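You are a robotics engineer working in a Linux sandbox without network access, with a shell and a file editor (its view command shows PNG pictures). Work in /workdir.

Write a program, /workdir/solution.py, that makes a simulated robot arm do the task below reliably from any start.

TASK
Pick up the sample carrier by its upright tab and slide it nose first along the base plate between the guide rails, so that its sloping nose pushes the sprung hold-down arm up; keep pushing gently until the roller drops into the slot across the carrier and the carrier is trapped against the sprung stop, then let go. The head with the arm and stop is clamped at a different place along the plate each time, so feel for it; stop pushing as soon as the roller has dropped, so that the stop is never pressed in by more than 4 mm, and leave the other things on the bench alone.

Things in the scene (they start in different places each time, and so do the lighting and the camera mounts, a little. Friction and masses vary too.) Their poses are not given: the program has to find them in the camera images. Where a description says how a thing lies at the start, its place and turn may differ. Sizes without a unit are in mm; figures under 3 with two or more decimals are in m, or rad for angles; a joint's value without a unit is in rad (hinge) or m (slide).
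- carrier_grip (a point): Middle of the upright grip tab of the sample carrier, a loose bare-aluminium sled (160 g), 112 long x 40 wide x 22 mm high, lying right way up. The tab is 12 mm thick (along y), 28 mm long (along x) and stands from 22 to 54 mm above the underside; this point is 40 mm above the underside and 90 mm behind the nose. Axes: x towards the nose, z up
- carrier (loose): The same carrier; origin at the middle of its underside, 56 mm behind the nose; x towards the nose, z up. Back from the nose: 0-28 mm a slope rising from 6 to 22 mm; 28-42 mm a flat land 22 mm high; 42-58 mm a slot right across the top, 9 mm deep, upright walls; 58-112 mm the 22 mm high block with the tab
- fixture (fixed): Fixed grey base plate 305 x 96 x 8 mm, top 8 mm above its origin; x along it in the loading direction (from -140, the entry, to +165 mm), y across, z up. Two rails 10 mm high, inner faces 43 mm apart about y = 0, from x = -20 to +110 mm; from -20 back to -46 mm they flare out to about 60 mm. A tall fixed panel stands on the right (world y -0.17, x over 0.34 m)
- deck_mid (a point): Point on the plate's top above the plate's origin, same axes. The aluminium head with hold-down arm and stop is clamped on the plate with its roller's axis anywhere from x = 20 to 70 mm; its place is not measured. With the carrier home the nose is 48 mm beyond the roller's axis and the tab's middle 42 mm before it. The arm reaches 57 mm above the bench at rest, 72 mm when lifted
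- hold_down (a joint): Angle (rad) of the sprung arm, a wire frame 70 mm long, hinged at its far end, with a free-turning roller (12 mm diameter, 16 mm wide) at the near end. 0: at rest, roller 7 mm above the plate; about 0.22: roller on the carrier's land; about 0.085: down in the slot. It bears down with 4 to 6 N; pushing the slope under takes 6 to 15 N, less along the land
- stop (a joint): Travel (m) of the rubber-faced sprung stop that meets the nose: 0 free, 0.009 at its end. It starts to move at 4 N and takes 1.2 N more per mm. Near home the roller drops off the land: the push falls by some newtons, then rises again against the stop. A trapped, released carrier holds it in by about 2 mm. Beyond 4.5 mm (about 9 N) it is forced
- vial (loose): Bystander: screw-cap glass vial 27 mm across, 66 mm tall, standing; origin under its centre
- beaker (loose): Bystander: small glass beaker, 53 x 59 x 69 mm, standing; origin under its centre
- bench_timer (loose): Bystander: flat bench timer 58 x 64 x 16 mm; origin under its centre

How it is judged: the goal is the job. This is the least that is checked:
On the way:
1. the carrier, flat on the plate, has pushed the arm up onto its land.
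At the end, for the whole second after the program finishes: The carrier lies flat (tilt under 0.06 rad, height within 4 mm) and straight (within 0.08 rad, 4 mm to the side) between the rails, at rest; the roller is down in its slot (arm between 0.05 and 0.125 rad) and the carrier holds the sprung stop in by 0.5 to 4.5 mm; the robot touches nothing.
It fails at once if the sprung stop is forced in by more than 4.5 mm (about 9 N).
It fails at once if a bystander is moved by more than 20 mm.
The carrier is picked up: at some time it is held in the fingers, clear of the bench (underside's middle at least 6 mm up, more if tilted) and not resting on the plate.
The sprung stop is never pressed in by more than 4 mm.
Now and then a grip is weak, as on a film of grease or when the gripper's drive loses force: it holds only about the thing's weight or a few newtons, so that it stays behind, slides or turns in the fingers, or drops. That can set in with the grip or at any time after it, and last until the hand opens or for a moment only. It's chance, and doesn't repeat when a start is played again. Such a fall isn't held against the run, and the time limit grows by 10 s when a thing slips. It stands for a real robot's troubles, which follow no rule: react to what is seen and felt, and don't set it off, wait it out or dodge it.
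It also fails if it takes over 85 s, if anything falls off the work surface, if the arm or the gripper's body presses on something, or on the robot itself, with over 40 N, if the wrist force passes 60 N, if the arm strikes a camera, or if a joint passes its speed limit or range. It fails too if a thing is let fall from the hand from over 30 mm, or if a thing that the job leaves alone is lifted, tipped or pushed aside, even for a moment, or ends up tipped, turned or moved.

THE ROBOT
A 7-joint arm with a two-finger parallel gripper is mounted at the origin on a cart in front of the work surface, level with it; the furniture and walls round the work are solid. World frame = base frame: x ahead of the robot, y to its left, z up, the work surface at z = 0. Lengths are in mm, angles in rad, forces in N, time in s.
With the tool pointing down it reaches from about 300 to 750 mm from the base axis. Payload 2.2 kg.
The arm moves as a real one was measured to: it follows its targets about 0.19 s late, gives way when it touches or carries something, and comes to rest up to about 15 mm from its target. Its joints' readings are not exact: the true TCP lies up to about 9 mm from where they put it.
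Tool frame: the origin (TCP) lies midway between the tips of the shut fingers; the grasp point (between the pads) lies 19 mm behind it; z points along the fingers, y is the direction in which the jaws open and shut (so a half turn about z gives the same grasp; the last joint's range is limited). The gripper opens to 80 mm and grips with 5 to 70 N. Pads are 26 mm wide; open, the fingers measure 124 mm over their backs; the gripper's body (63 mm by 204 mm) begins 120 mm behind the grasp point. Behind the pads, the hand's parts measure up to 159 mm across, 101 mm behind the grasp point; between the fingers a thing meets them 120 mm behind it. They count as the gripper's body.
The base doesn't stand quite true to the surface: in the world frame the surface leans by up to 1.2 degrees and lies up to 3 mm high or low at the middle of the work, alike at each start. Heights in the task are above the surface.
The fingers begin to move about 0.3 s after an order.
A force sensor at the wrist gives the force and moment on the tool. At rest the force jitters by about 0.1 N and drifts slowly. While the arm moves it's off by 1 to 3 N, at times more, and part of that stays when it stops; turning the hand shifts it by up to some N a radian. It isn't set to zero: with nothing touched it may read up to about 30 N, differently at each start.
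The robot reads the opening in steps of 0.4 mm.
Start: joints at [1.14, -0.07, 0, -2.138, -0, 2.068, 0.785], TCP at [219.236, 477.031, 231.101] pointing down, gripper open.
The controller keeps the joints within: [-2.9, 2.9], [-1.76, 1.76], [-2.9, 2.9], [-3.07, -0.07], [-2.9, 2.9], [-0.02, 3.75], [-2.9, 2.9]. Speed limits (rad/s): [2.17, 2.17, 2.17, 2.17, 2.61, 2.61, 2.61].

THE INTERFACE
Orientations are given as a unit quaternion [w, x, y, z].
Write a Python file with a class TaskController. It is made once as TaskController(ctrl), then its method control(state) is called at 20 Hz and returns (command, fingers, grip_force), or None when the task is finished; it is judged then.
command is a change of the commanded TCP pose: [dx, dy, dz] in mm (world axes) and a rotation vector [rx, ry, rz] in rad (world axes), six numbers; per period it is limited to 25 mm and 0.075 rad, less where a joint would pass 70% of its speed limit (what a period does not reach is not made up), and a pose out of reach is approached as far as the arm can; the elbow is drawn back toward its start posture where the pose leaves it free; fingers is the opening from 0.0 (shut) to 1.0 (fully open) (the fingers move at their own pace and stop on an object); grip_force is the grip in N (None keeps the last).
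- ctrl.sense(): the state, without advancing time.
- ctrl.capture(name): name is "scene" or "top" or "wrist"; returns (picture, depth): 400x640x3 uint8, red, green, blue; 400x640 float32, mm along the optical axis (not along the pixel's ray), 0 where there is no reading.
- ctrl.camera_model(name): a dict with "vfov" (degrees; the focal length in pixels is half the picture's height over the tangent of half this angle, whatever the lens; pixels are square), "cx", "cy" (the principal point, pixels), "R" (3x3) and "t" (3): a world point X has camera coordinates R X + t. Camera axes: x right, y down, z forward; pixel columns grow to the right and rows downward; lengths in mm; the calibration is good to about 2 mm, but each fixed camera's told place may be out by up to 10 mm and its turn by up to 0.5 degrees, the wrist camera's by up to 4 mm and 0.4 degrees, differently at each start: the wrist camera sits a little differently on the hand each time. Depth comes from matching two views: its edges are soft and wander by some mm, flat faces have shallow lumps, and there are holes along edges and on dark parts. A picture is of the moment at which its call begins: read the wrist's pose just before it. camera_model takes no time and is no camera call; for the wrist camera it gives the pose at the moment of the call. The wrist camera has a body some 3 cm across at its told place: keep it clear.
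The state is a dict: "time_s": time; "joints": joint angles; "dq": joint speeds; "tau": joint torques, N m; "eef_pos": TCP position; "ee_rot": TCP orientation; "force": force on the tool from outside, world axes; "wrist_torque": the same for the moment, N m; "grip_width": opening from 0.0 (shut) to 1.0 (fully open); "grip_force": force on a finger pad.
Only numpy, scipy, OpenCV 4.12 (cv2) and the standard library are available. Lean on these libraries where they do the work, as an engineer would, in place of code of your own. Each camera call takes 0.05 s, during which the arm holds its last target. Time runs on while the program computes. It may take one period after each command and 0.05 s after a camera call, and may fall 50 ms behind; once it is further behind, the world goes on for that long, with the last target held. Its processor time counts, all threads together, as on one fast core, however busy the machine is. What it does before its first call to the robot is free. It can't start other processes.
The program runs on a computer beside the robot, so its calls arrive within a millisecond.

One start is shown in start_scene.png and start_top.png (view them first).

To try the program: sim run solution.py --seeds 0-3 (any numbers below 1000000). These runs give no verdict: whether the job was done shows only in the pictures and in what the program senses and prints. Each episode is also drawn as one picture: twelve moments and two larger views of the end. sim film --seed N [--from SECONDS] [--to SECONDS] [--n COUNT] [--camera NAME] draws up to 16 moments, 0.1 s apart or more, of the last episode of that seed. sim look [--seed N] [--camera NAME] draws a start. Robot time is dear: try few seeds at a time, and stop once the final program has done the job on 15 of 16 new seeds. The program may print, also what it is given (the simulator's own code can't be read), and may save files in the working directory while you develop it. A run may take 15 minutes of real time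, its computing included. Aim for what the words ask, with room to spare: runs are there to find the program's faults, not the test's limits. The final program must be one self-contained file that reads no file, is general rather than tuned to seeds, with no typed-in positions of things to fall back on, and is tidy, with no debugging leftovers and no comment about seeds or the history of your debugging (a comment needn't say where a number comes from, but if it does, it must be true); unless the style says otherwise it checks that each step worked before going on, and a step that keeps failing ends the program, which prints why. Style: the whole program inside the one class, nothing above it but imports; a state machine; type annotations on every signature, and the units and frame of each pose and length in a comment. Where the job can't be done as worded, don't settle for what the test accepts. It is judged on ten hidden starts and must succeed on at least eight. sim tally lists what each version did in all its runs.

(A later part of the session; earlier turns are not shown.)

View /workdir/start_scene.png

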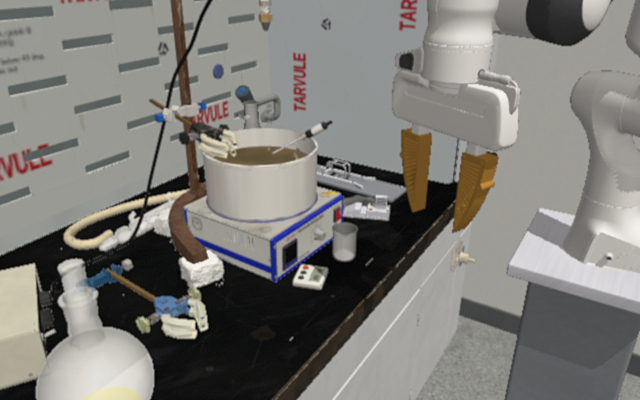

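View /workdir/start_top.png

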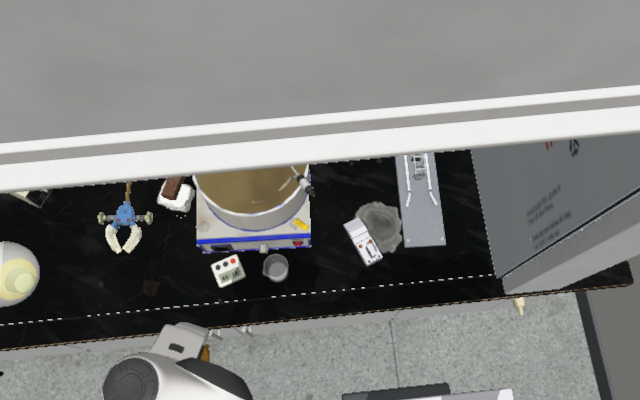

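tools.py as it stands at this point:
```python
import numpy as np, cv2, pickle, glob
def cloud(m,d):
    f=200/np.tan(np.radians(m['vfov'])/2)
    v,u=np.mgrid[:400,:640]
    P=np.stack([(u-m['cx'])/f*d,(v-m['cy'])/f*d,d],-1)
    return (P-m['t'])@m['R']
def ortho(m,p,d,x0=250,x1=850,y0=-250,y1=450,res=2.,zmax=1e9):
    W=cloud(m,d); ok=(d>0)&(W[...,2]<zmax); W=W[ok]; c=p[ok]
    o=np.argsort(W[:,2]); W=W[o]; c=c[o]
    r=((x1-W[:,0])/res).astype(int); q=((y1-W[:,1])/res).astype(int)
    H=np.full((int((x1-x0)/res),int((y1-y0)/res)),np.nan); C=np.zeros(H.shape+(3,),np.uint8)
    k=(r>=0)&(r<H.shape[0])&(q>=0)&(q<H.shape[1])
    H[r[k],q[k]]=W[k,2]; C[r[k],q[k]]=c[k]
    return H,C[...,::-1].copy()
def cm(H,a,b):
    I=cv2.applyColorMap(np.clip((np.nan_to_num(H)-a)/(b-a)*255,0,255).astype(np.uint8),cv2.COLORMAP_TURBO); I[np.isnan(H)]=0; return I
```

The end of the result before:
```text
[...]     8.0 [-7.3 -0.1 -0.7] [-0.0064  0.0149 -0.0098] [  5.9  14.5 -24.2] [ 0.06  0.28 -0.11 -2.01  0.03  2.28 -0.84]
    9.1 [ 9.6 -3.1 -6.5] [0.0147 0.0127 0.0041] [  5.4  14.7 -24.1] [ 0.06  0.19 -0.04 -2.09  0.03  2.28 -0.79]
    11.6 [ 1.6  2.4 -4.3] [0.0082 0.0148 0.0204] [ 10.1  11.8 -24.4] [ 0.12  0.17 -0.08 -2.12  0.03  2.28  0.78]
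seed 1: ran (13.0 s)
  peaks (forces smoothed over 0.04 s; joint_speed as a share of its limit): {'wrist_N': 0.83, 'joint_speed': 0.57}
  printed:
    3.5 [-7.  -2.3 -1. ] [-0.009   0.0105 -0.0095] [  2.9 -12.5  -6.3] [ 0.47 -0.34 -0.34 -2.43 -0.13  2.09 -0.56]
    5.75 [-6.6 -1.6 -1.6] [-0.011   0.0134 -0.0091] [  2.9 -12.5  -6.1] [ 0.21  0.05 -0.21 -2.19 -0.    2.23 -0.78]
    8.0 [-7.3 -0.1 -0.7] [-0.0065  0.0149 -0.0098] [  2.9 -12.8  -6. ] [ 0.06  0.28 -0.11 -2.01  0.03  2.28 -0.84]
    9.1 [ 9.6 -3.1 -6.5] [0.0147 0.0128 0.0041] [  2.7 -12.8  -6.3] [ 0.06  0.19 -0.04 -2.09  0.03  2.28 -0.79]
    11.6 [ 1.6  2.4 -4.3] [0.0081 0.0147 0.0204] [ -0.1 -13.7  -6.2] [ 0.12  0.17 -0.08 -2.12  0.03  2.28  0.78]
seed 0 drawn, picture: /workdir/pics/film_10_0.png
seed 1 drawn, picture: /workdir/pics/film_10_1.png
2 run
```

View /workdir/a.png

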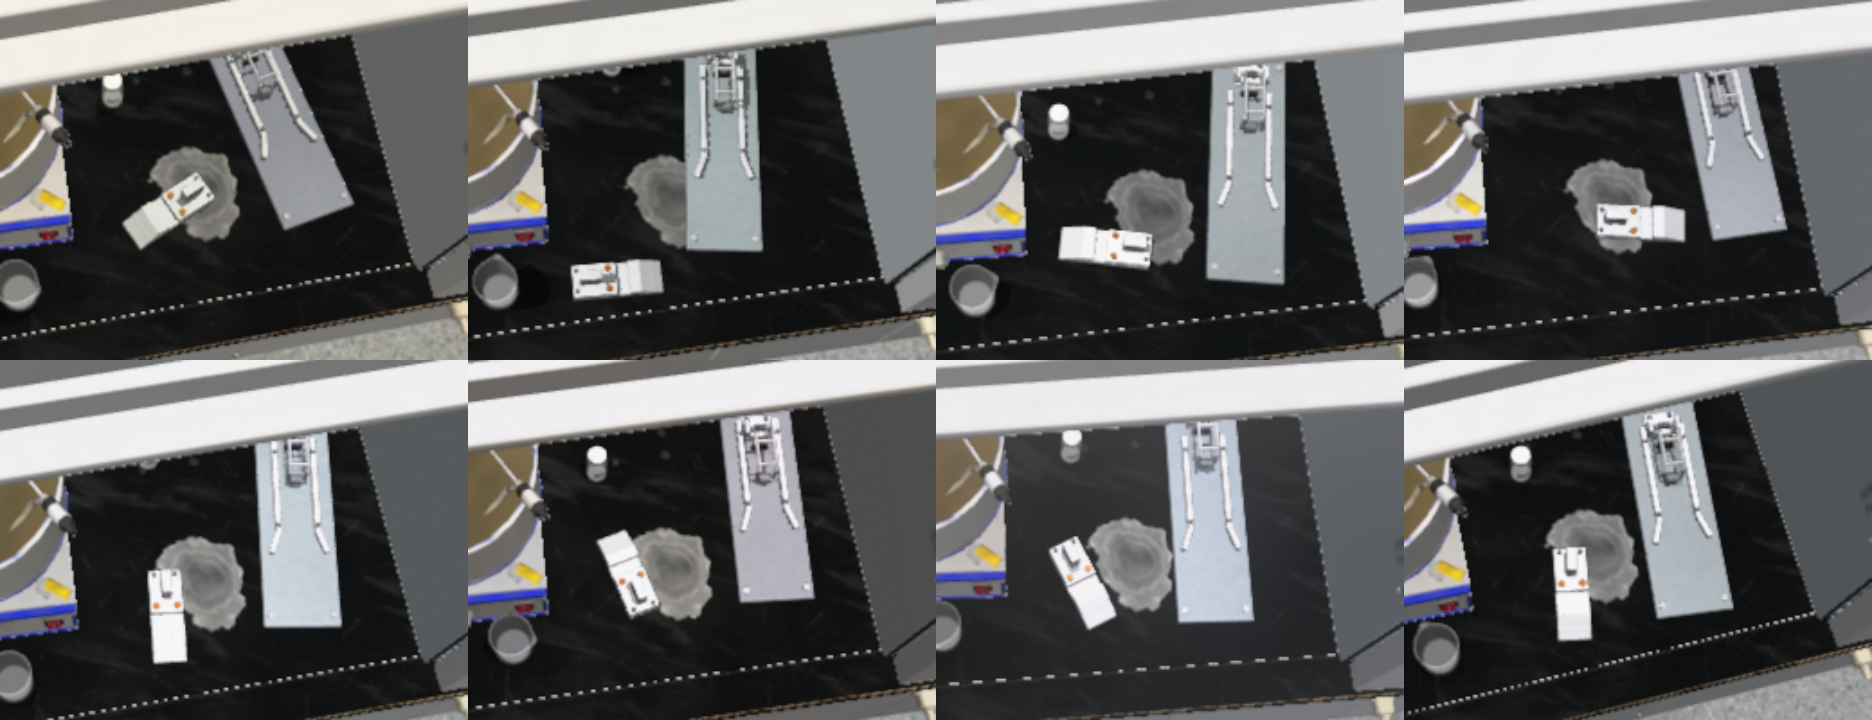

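```bash
cd /workdir; cat > v2.py <<'E'
from tools import *
fs=sorted(glob.glob('d/p1*'))
for j,f in enumerate(fs):
    log,caps=pickle.load(open(f,'rb')); ims=[]
    for st,m,p,d in caps:
        W=cloud(m,d); Z=np.where(d>0,W[...,2],np.nan)
        ims.append(np.vstack([p[...,::-1],cm(Z,-10,70)]))
    cv2.imwrite('ab'[j]+'.png',np.vstack([np.hstack(ims[:3]),np.hstack(ims[3:])]))
E
python3 v2.py
```

View /workdir/a.png

View /workdir/pics/film_10_0.png

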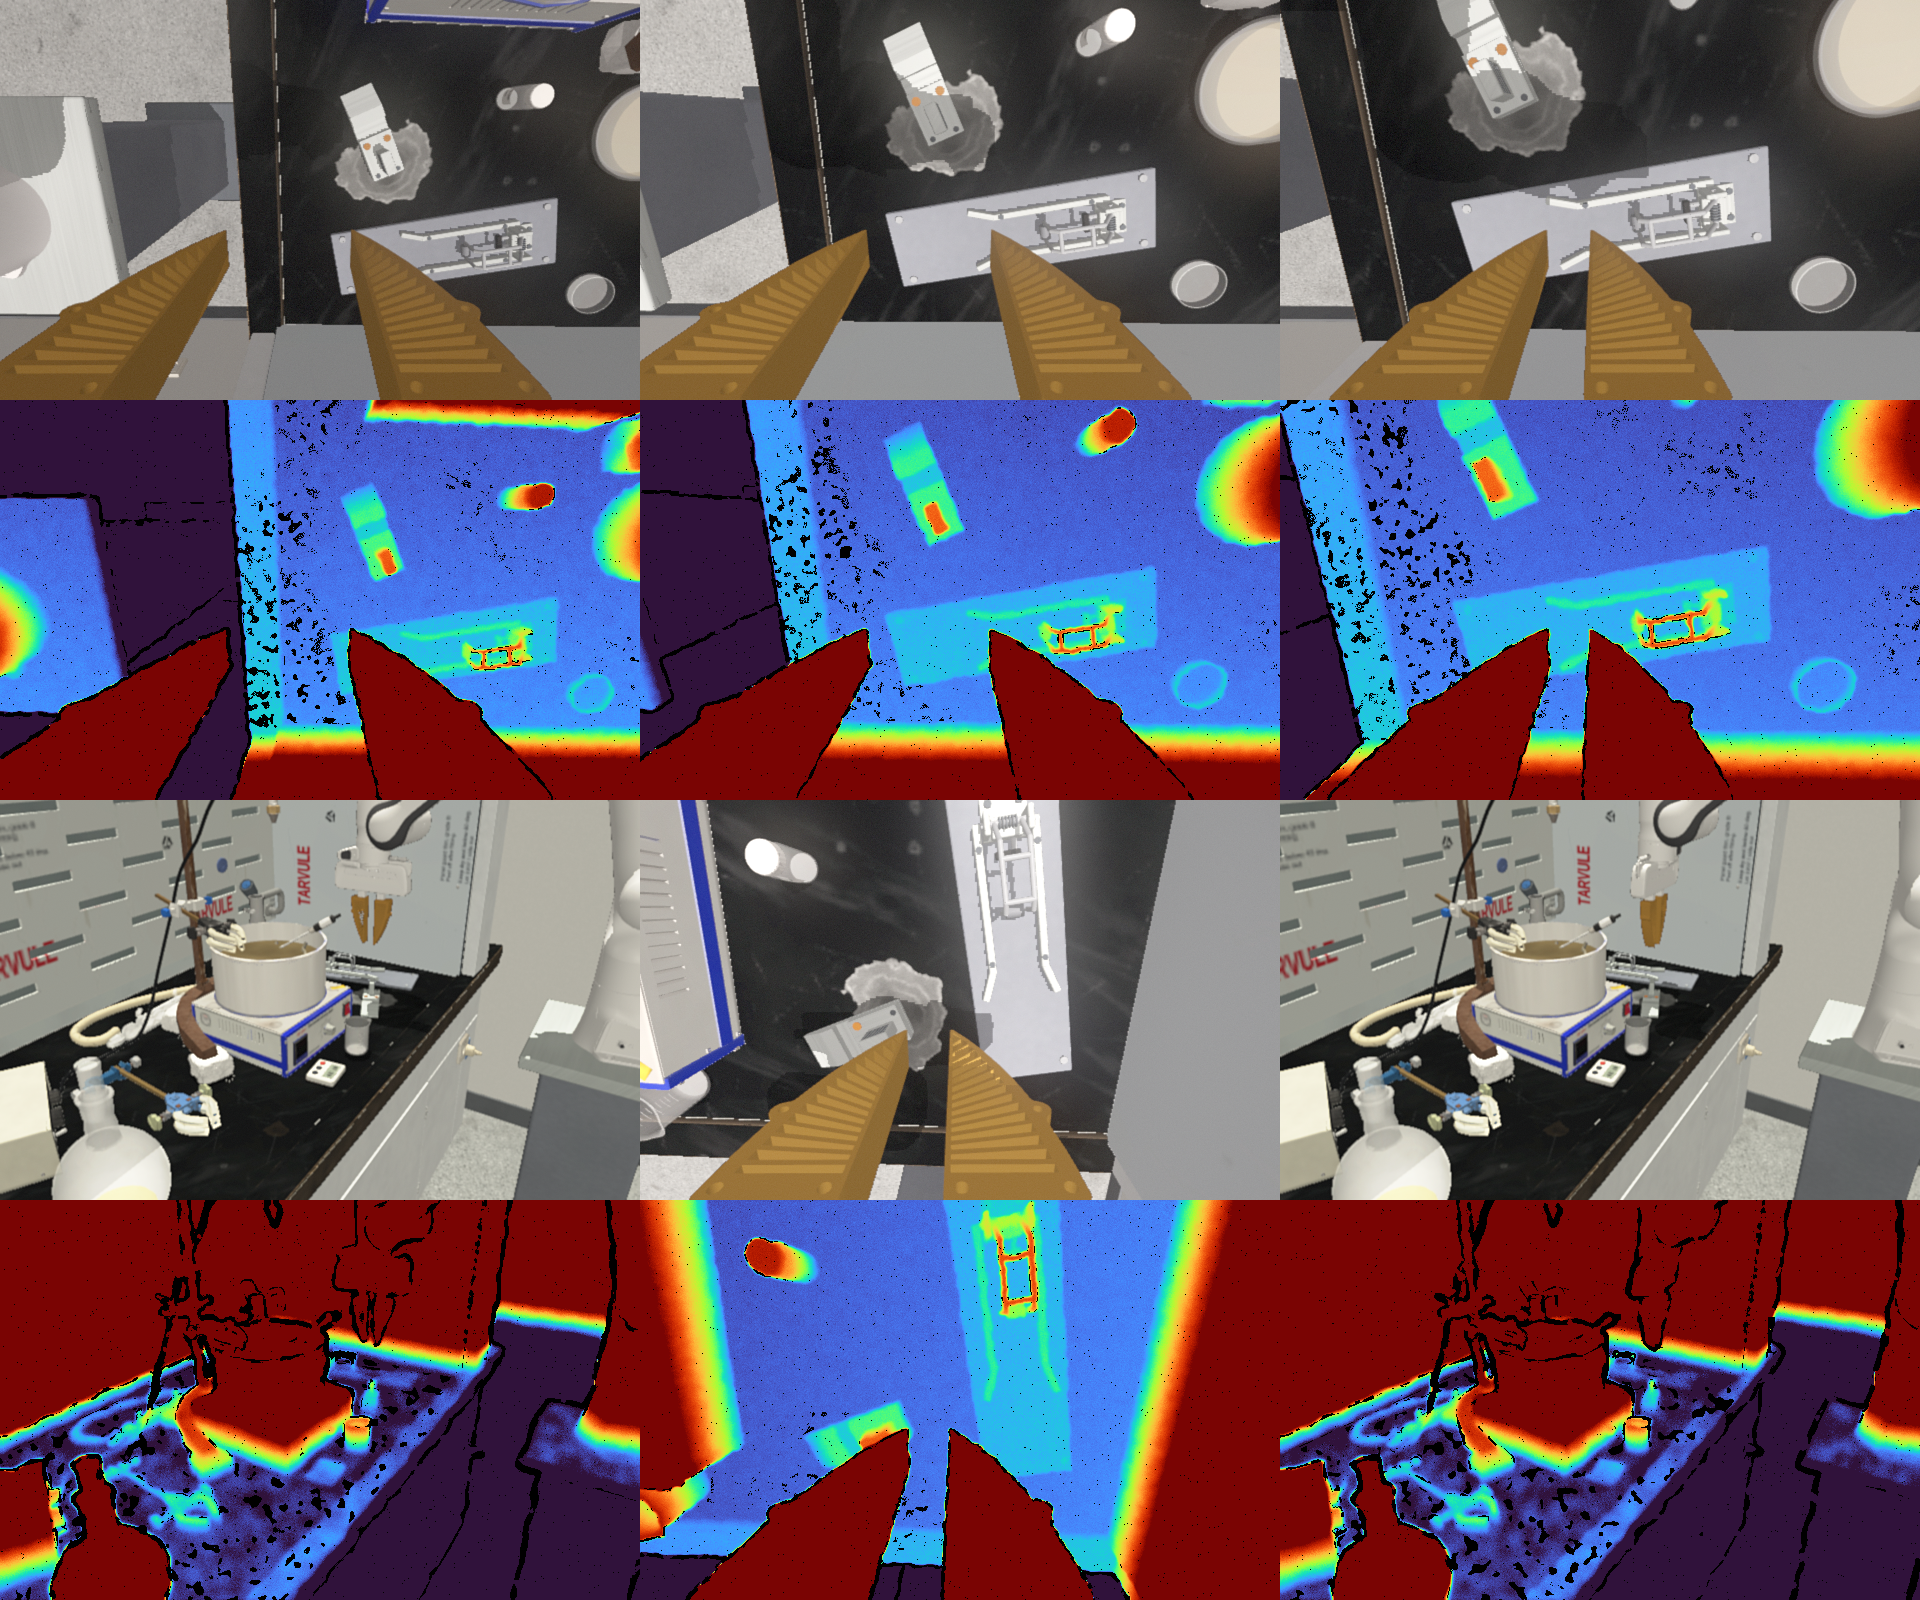

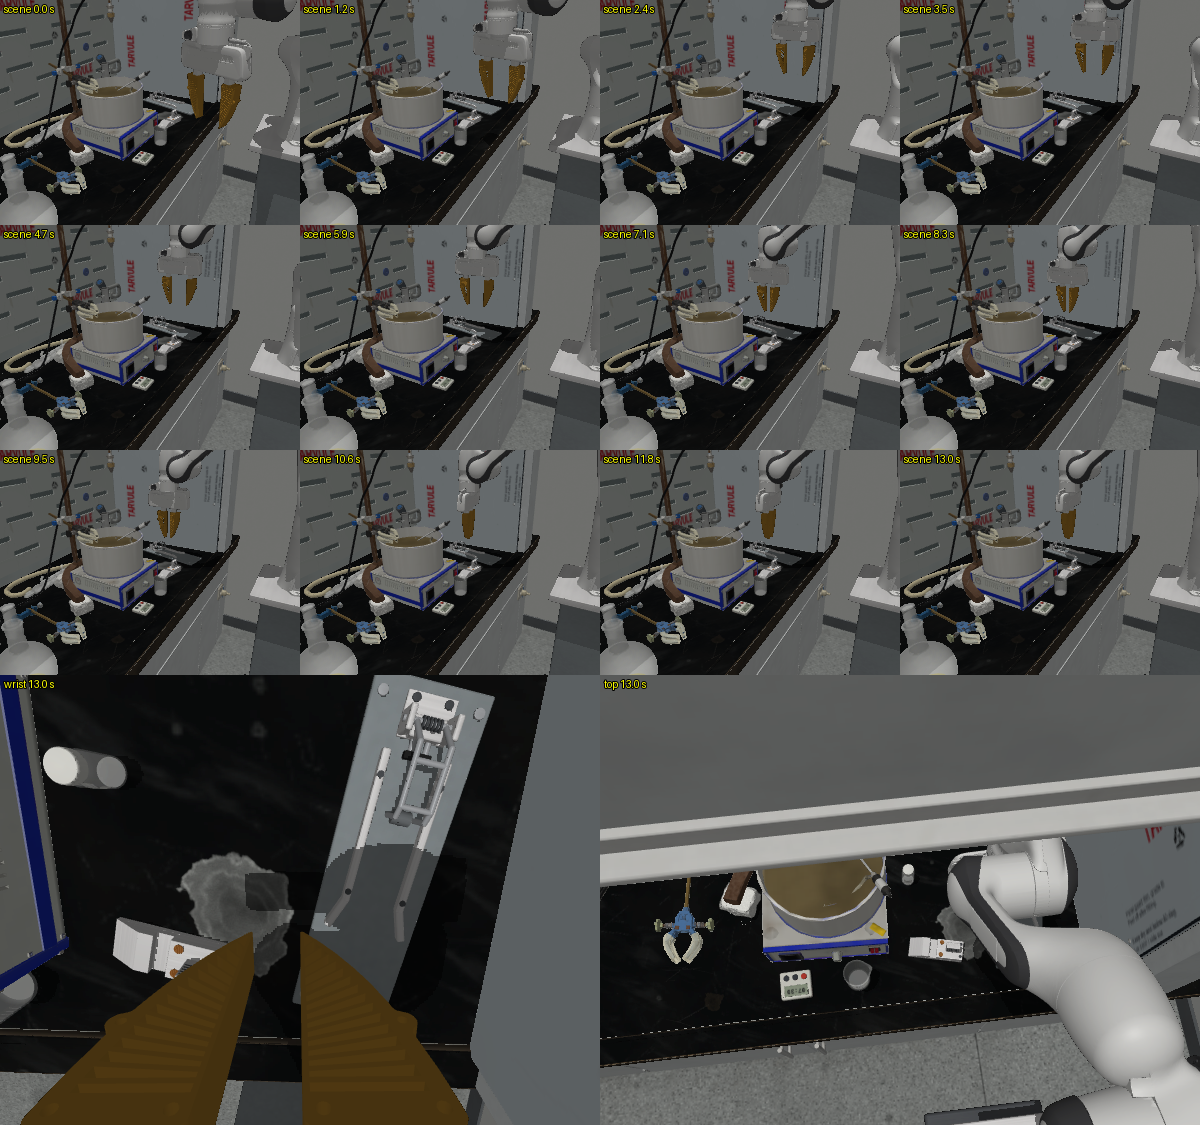

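```bash
cd /workdir; cat > v3.py <<'E'
from tools import *
from scipy.spatial.transform import Rotation as Ro
fs=sorted(glob.glob('d/p1*'))
def plot(P,C,x0,x1,y0,y1,s=5):
    I=np.full((int((y1-y0)*s),int((x1-x0)*s),3),30,np.uint8)
    for x in range(int(np.ceil(x0/10)*10),int(x1),10): cv2.line(I,(int((x-x0)*s),0),(int((x-x0)*s),9999),(70,70,0)); cv2.putText(I,str(x),(int((x-x0)*s),10),0,.35,(0,255,255))
    for y in range(int(np.ceil(y0/10)*10),int(y1),10): cv2.line(I,(0,int((y1-y)*s)),(9999,int((y1-y)*s)),(70,70,0)); cv2.putText(I,str(y),(0,int((y1-y)*s)),0,.35,(0,255,255))
    for p,c in zip(P,C): cv2.circle(I,(int((p[0]-x0)*s),int((y1-p[1])*s)),1,[int(v) for v in c[::-1]],-1)
    return I
if __name__=='__main__':
  rows=[]
  for f in fs:
    log,caps=pickle.load(open(f,'rb'))
    st,m,p,d=caps[2]; W=cloud(m,d)
    k=(d>0)&(W[...,2]>-20)&(W[...,2]<80)&(W[...,0]>430)&(W[...,0]<800)&(W[...,1]>-150)&(W[...,1]<200)
    P=W[k]; A=np.c_[P[:,:2],np.ones(len(P))]; w=np.ones(len(P),bool)
    for t in (8,5,3,2,2,1.5): c=np.linalg.lstsq(A[w],P[w,2],rcond=None)[0]; w=abs(P[:,2]-A@c)<t
    print('plane',c,np.std((P[:,2]-A@c)[w]))
    W[...,2]-=W[...,:2]@c[:2]+c[2]
    b=k&(W[...,2]>5); n,l,s,_=cv2.connectedComponentsWithStats(b.astype(np.uint8)); b=l==1+np.argmax(s[1:,4])
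    r=cv2.minAreaRect(W[b][:,:2].astype(np.float32)); print(r)
    a=np.radians((r[2]+45)%90-45); R=np.array([[np.cos(a),-np.sin(a)],[np.sin(a),np.cos(a)]])
    Q=np.c_[(W[b][:,:2]-r[0])@R+[12.5,0],W[b][:,2]]; C=p[b]
    kk=abs(Q[:,1])<19
    rows.append(np.hstack([plot(Q[kk][:,[0,2]],C[kk],-10,170,0,80),plot(Q[:,:2],C,-10,170,-40,40)]))
    Rt=Ro.from_quat(st['ee_rot'],scalar_first=True).as_matrix(); T=(cloud(m,d)-st['eef_pos'])@Rt
    k=(d>0)&(T[...,2]<15)&(abs(T[...,0])<30); print(st['grip_width']*80)
    rows.append(np.hstack([plot(T[k][:,[2,1]],p[k],-160,20,-50,50),plot(T[k][:,[2,0]],p[k],-160,20,-50,50)]))
  cv2.imwrite('a.png',np.vstack(rows))
  cv2.imwrite('b.png',np.hstack([cv2.resize(caps[2][2][160:290,320:480,::-1],None,fx=6,fy=6,interpolation=cv2.INTER_CUBIC),cv2.resize(caps[4][2][0:130,300:440,::-1],None,fx=6,fy=6,interpolation=cv2.INTER_CUBIC)]))
E
python3 v3.py
```

View /workdir/a.png

View /workdir/b.png

```text
plane [-0.00368252 -0.0189871   2.31692433] 0.6611714670867349
((623.6787109375, -53.3447265625), (307.46734619140625, 99.02409362792969), 9.946747779846191)
27.9055900621118
plane [-0.00797133 -0.0190604   6.5733002 ] 0.6620880212876138
((589.41015625, -66.37810516357422), (99.37643432617188, 305.8630676269531), 78.38098907470703)
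27.9055900621118
```

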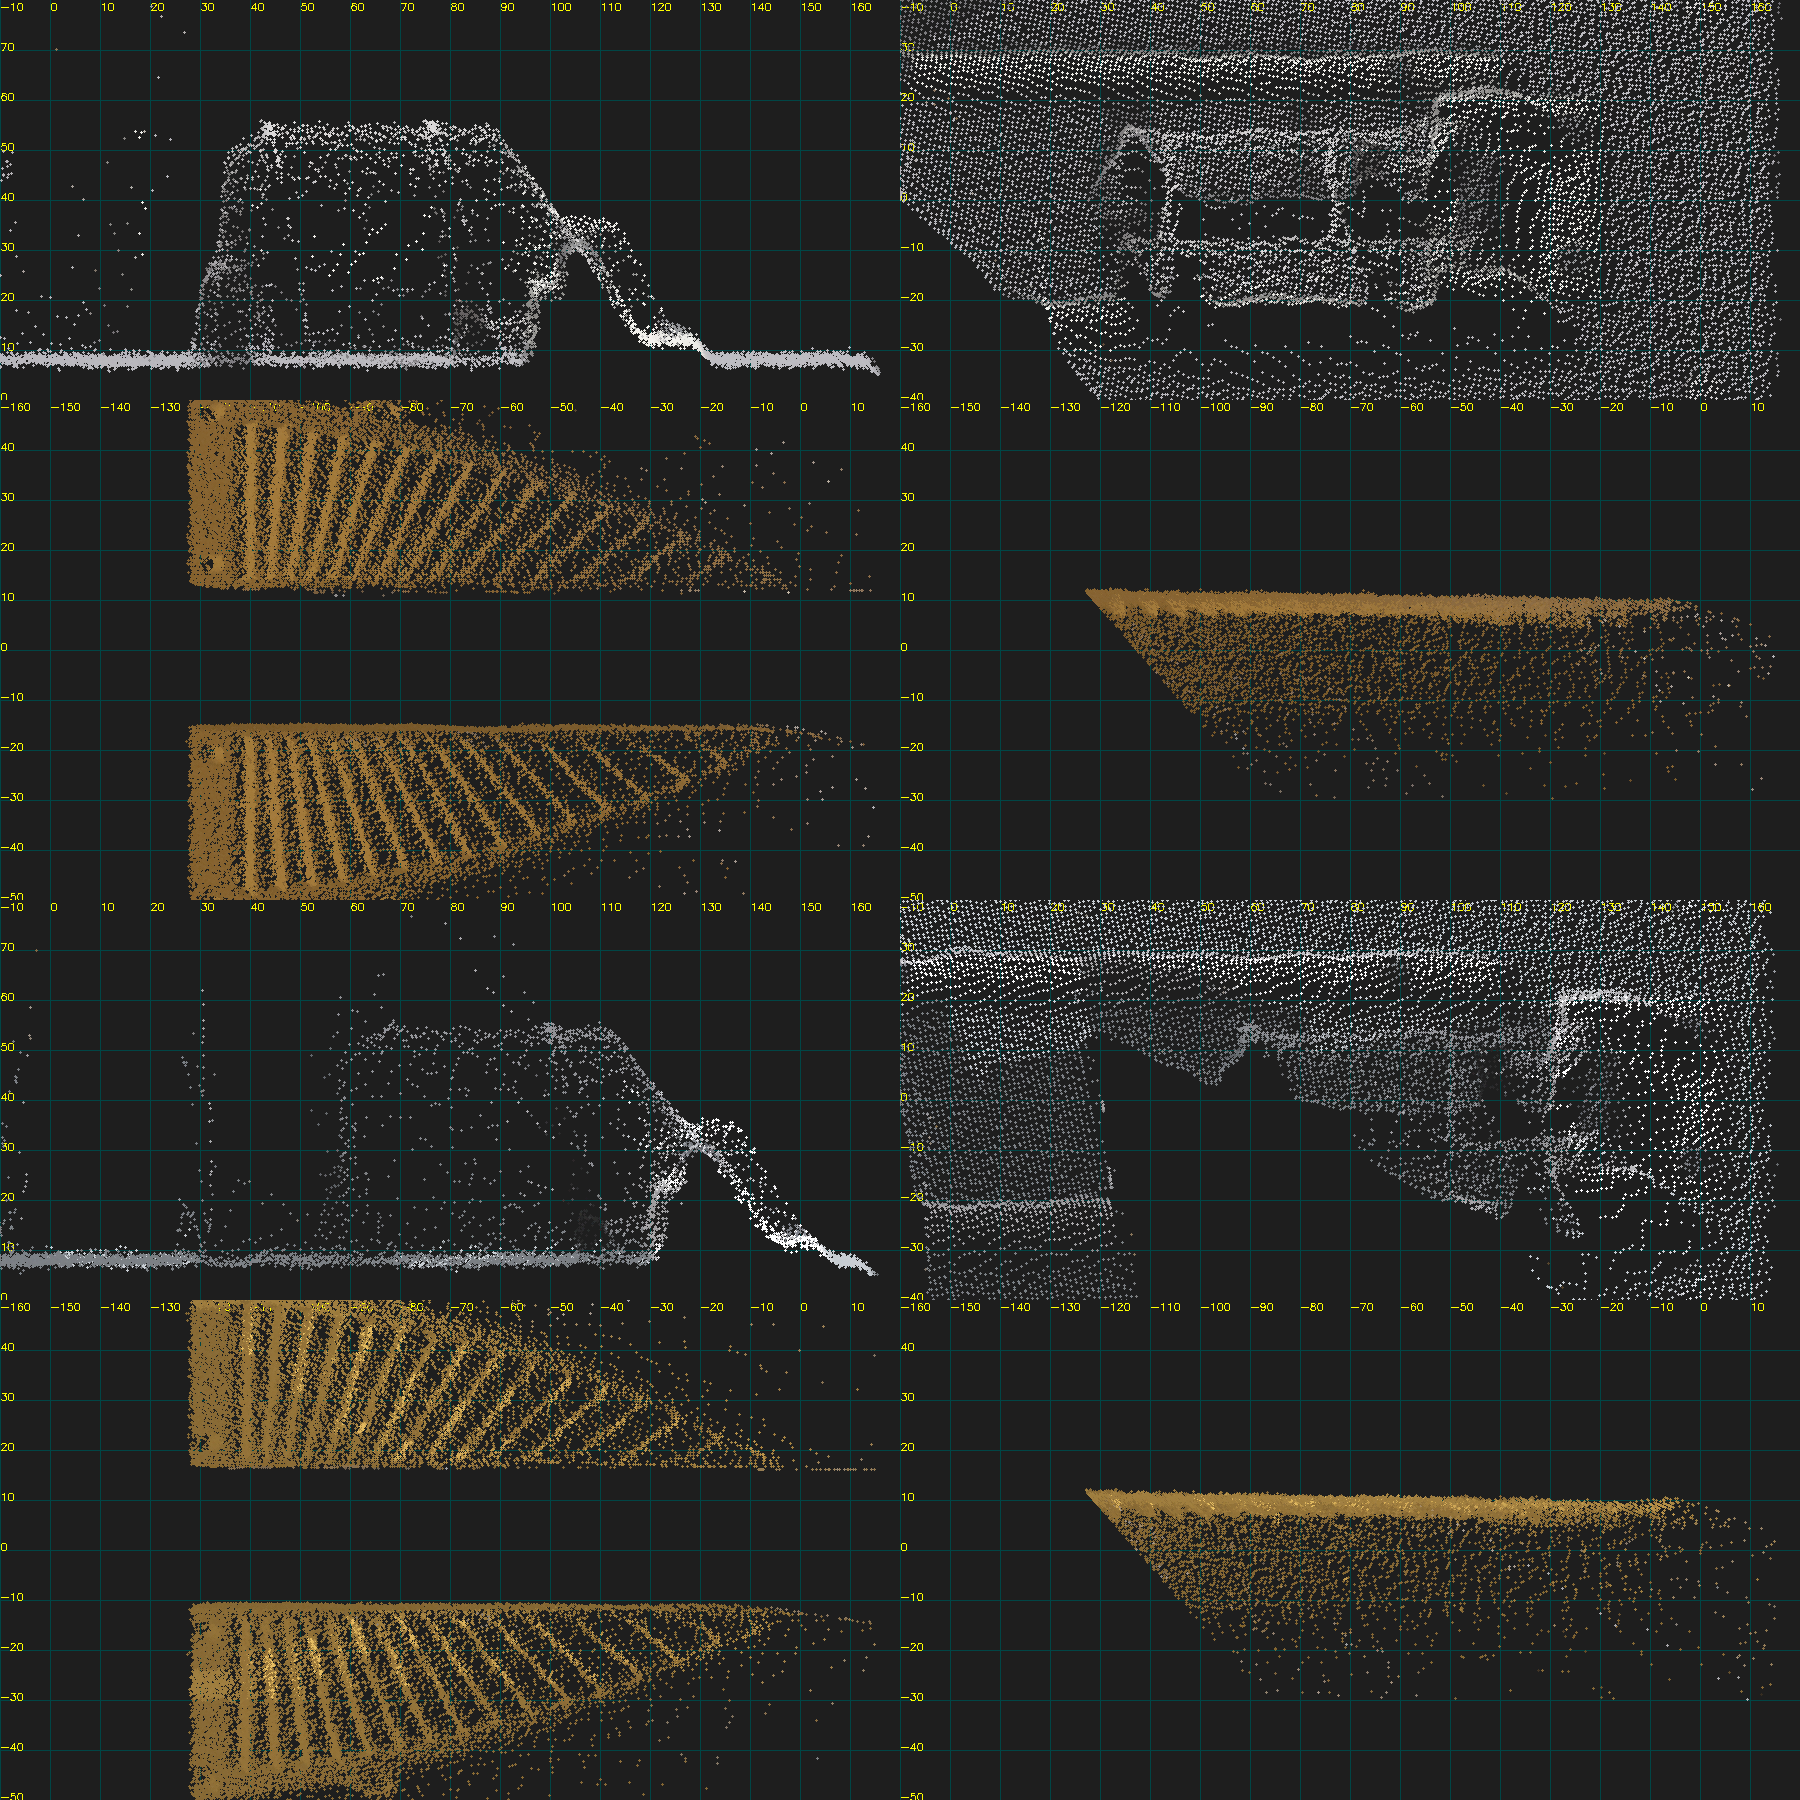

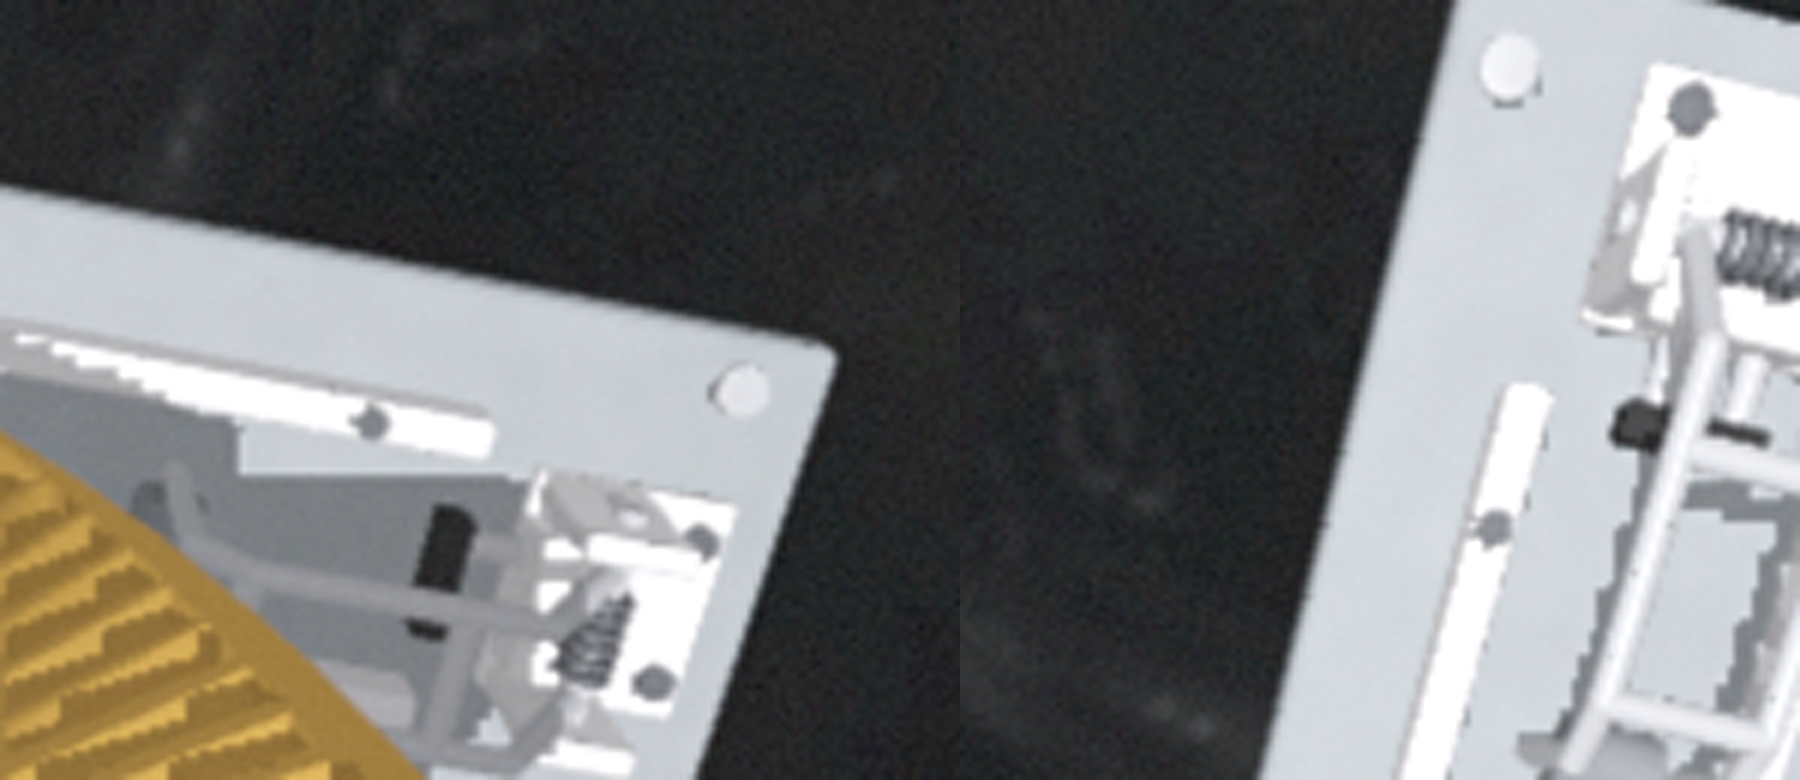

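```bash
cd /workdir; cat > v4.py <<'E'
from tools import *
from v3 import plot
fs=sorted(glob.glob('d/p0*')); rows=[]
for f in fs[:3]:
    o=pickle.load(open(f,'rb')); r=[]
    for n in ('top','scene'):
        m,p,d=o[n]; W=cloud(m,d); k=(d>0)&(W[...,2]>35)&(W[...,2]<600)
        P=W[k]; C=cm(P[:,2][None],0,320)[0][:,::-1]; i=np.argsort(P[:,2])
        r.append(plot(np.c_[P[i,1],P[i,0]],C[i],100,400,380,720,s=2))
    rows.append(np.vstack(r))
cv2.imwrite('a.png',np.hstack(rows))
for f in fs:
    o=pickle.load(open(f,'rb'));m,p,d=o['top']; W=cloud(m,d); k=(d>0)&(W[...,2]>150)&(W[...,2]<600)&(W[...,0]>420)&(W[...,1]>100); P=W[k]; print(P[np.argsort(P[:,1])[5]].round())
log,caps=pickle.load(open(sorted(glob.glob('d/p1*'))[0],'rb'))
for st,p in log[68:165:2]: print(round(st['time_s'],2),p.round(1),(st['eef_pos']-p).round(2),st['force'].round(2))
E
python3 v4.py
```

View /workdir/a.png

```text
[509. 135. 494.]
[641. 134. 221.]
[575. 227. 212.]
[603. 113. 249.]
[560. 117. 343.]
[609. 155. 287.]
[640. 142. 194.]
[597. 123. 283.]
3.4 [440.  50. 220.] [-6.99 -2.25 -1.03] [  2.84 -12.64  -6.09]
3.5 [440.5  49.7 219.7] [-7.48 -2.04 -0.72] [  2.88 -12.52  -6.31]
3.65 [444.3  47.9 217.4] [-11.24  -0.21   1.53] [  2.83 -12.57  -6.42]
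3.75 [451.2  44.4 213.3] [-17.73   3.09   5.43] [  2.97 -12.34  -6.33]
3.85 [460.6  39.7 207.7] [-24.95   6.83  10.04] [  2.64 -12.2   -6.36]
3.95 [471.6  34.2 201. ] [-31.32   9.86  14.3 ] [  1.82 -12.6   -6.87]
4.05 [483.8  28.1 193.7] [-36.08  11.82  17.48] [  2.58 -12.1   -5.89]
4.15 [496.2  21.9 186.3] [-38.99  12.96  19.35] [  2.75 -12.85  -5.74]
4.25 [508.4  15.8 179. ] [-40.01  13.42  19.86] [  2.64 -13.26  -6.34]
4.35 [519.4  10.3 172.3] [-39.12  13.02  19.05] [  3.17 -12.85  -5.79]
4.45 [528.8   5.6 166.7] [-36.35  11.61  16.99] [  2.75 -12.82  -5.91]
4.55 [535.7   2.1 162.6] [-31.73   8.98  13.75] [  3.96 -12.62  -5.8 ]
4.65 [5.395e+02 3.000e-01 1.603e+02] [-25.23   5.23   9.39] [  3.75 -13.39  -6.24]
4.75 [540.  -0. 160.] [-17.43   1.07   4.2 ] [  3.58 -12.88  -6.14]
4.85 [540.  -0. 160.] [-11.75  -1.72   0.26] [  3.66 -13.02  -6.33]
4.95 [540.  -0. 160.] [-8.78 -2.74 -1.76] [  3.03 -13.2   -6.66]
5.05 [540.  -0. 160.] [-7.52 -2.53 -2.08] [  2.84 -12.76  -6.31]
5.15 [540.  -0. 160.] [-6.99 -2.01 -1.69] [  2.92 -12.64  -5.91]
5.25 [540.  -0. 160.] [-6.69 -1.76 -1.45] [  2.81 -12.5   -6.2 ]
5.35 [540.  -0. 160.] [-6.61 -1.7  -1.42] [  2.9  -12.61  -6.15]
5.45 [540.  -0. 160.] [-6.63 -1.7  -1.47] [  2.85 -12.68  -6.17]
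5.55 [540.  -0. 160.] [-6.64 -1.69 -1.51] [  2.9  -12.64  -6.1 ]
5.65 [540.  -0. 160.] [-6.65 -1.63 -1.55] [  2.78 -12.65  -6.22]
5.75 [ 5.403e+02 -2.000e-01  1.597e+02] [-6.94 -1.41 -1.32] [  2.86 -12.55  -6.15]
5.9 [542.6  -1.3 157.9] [-9.2  -0.19  0.56] [  2.78 -12.68  -6.11]
6.0 [546.7  -3.4 154.4] [-13.32   1.8    4.03] [  2.46 -12.81  -6.05]
6.1 [552.3  -6.2 149.7] [-18.37   4.01   8.51] [  2.48 -12.41  -5.95]
6.2 [559.   -9.5 144.2] [-22.74   5.57  12.71] [  2.26 -12.18  -5.79]
6.3 [566.3 -13.1 138.1] [-25.92   6.6   15.65] [  2.71 -12.58  -6.24]
6.4 [573.7 -16.9 131.9] [-27.84   7.04  17.05] [  2.66 -12.07  -5.74]
6.5 [581.  -20.5 125.8] [-28.51   6.97  17.13] [  2.91 -13.05  -6.41]
6.6 [587.7 -23.8 120.3] [-27.99   6.45  16.13] [  2.76 -12.65  -6.54]
6.7 [593.3 -26.6 115.6] [-26.3    5.44  14.23] [  2.13 -13.77  -5.94]
6.8 [597.4 -28.7 112.1] [-23.49   3.98  11.48] [  2.74 -12.45  -7.08]
6.9 [599.7 -29.8 110.3] [-19.54   2.01   7.91] [  3.1  -12.9   -6.71]
7.0 [600. -30. 110.] [-14.76  -0.28   3.72] [  3.07 -12.98  -6.43]
7.1 [600. -30. 110.] [-11.2   -1.89   0.66] [  2.89 -12.78  -6.4 ]
7.2 [600. -30. 110.] [-9.22 -2.34 -0.86] [  2.82 -12.85  -6.6 ]
7.3 [600. -30. 110.] [-8.27 -2.03 -1.04] [  2.8  -13.    -6.52]
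7.4 [600. -30. 110.] [-7.75 -1.5  -0.7 ] [  2.88 -12.93  -6.15]
7.5 [600. -30. 110.] [-7.46 -1.11 -0.54] [  2.7  -12.72  -6.07]
7.6 [600. -30. 110.] [-7.38 -0.84 -0.52] [  2.76 -12.71  -6.25]
7.7 [600. -30. 110.] [-7.37 -0.66 -0.58] [  2.88 -12.89  -6.22]
7.8 [600. -30. 110.] [-7.38 -0.49 -0.65] [  2.79 -12.84  -5.93]
7.9 [600. -30. 110.] [-7.36 -0.31 -0.69] [  2.9  -12.85  -6.21]
8.0 [599.7 -29.6 110.1] [-7.04 -0.47 -0.87] [  2.95 -12.84  -6.02]
8.2 [597.6 -27.  111.2] [-4.85 -2.85 -1.97] [  3.04 -12.78  -6.14]
8.3 [593.7 -22.2 113.1] [-1.04 -7.26 -3.92] [  2.8  -12.99  -5.95]
8.4 [588.7 -15.9 115.6] [  4.05 -11.91  -6.49] [  3.06 -13.14  -6.12]
```

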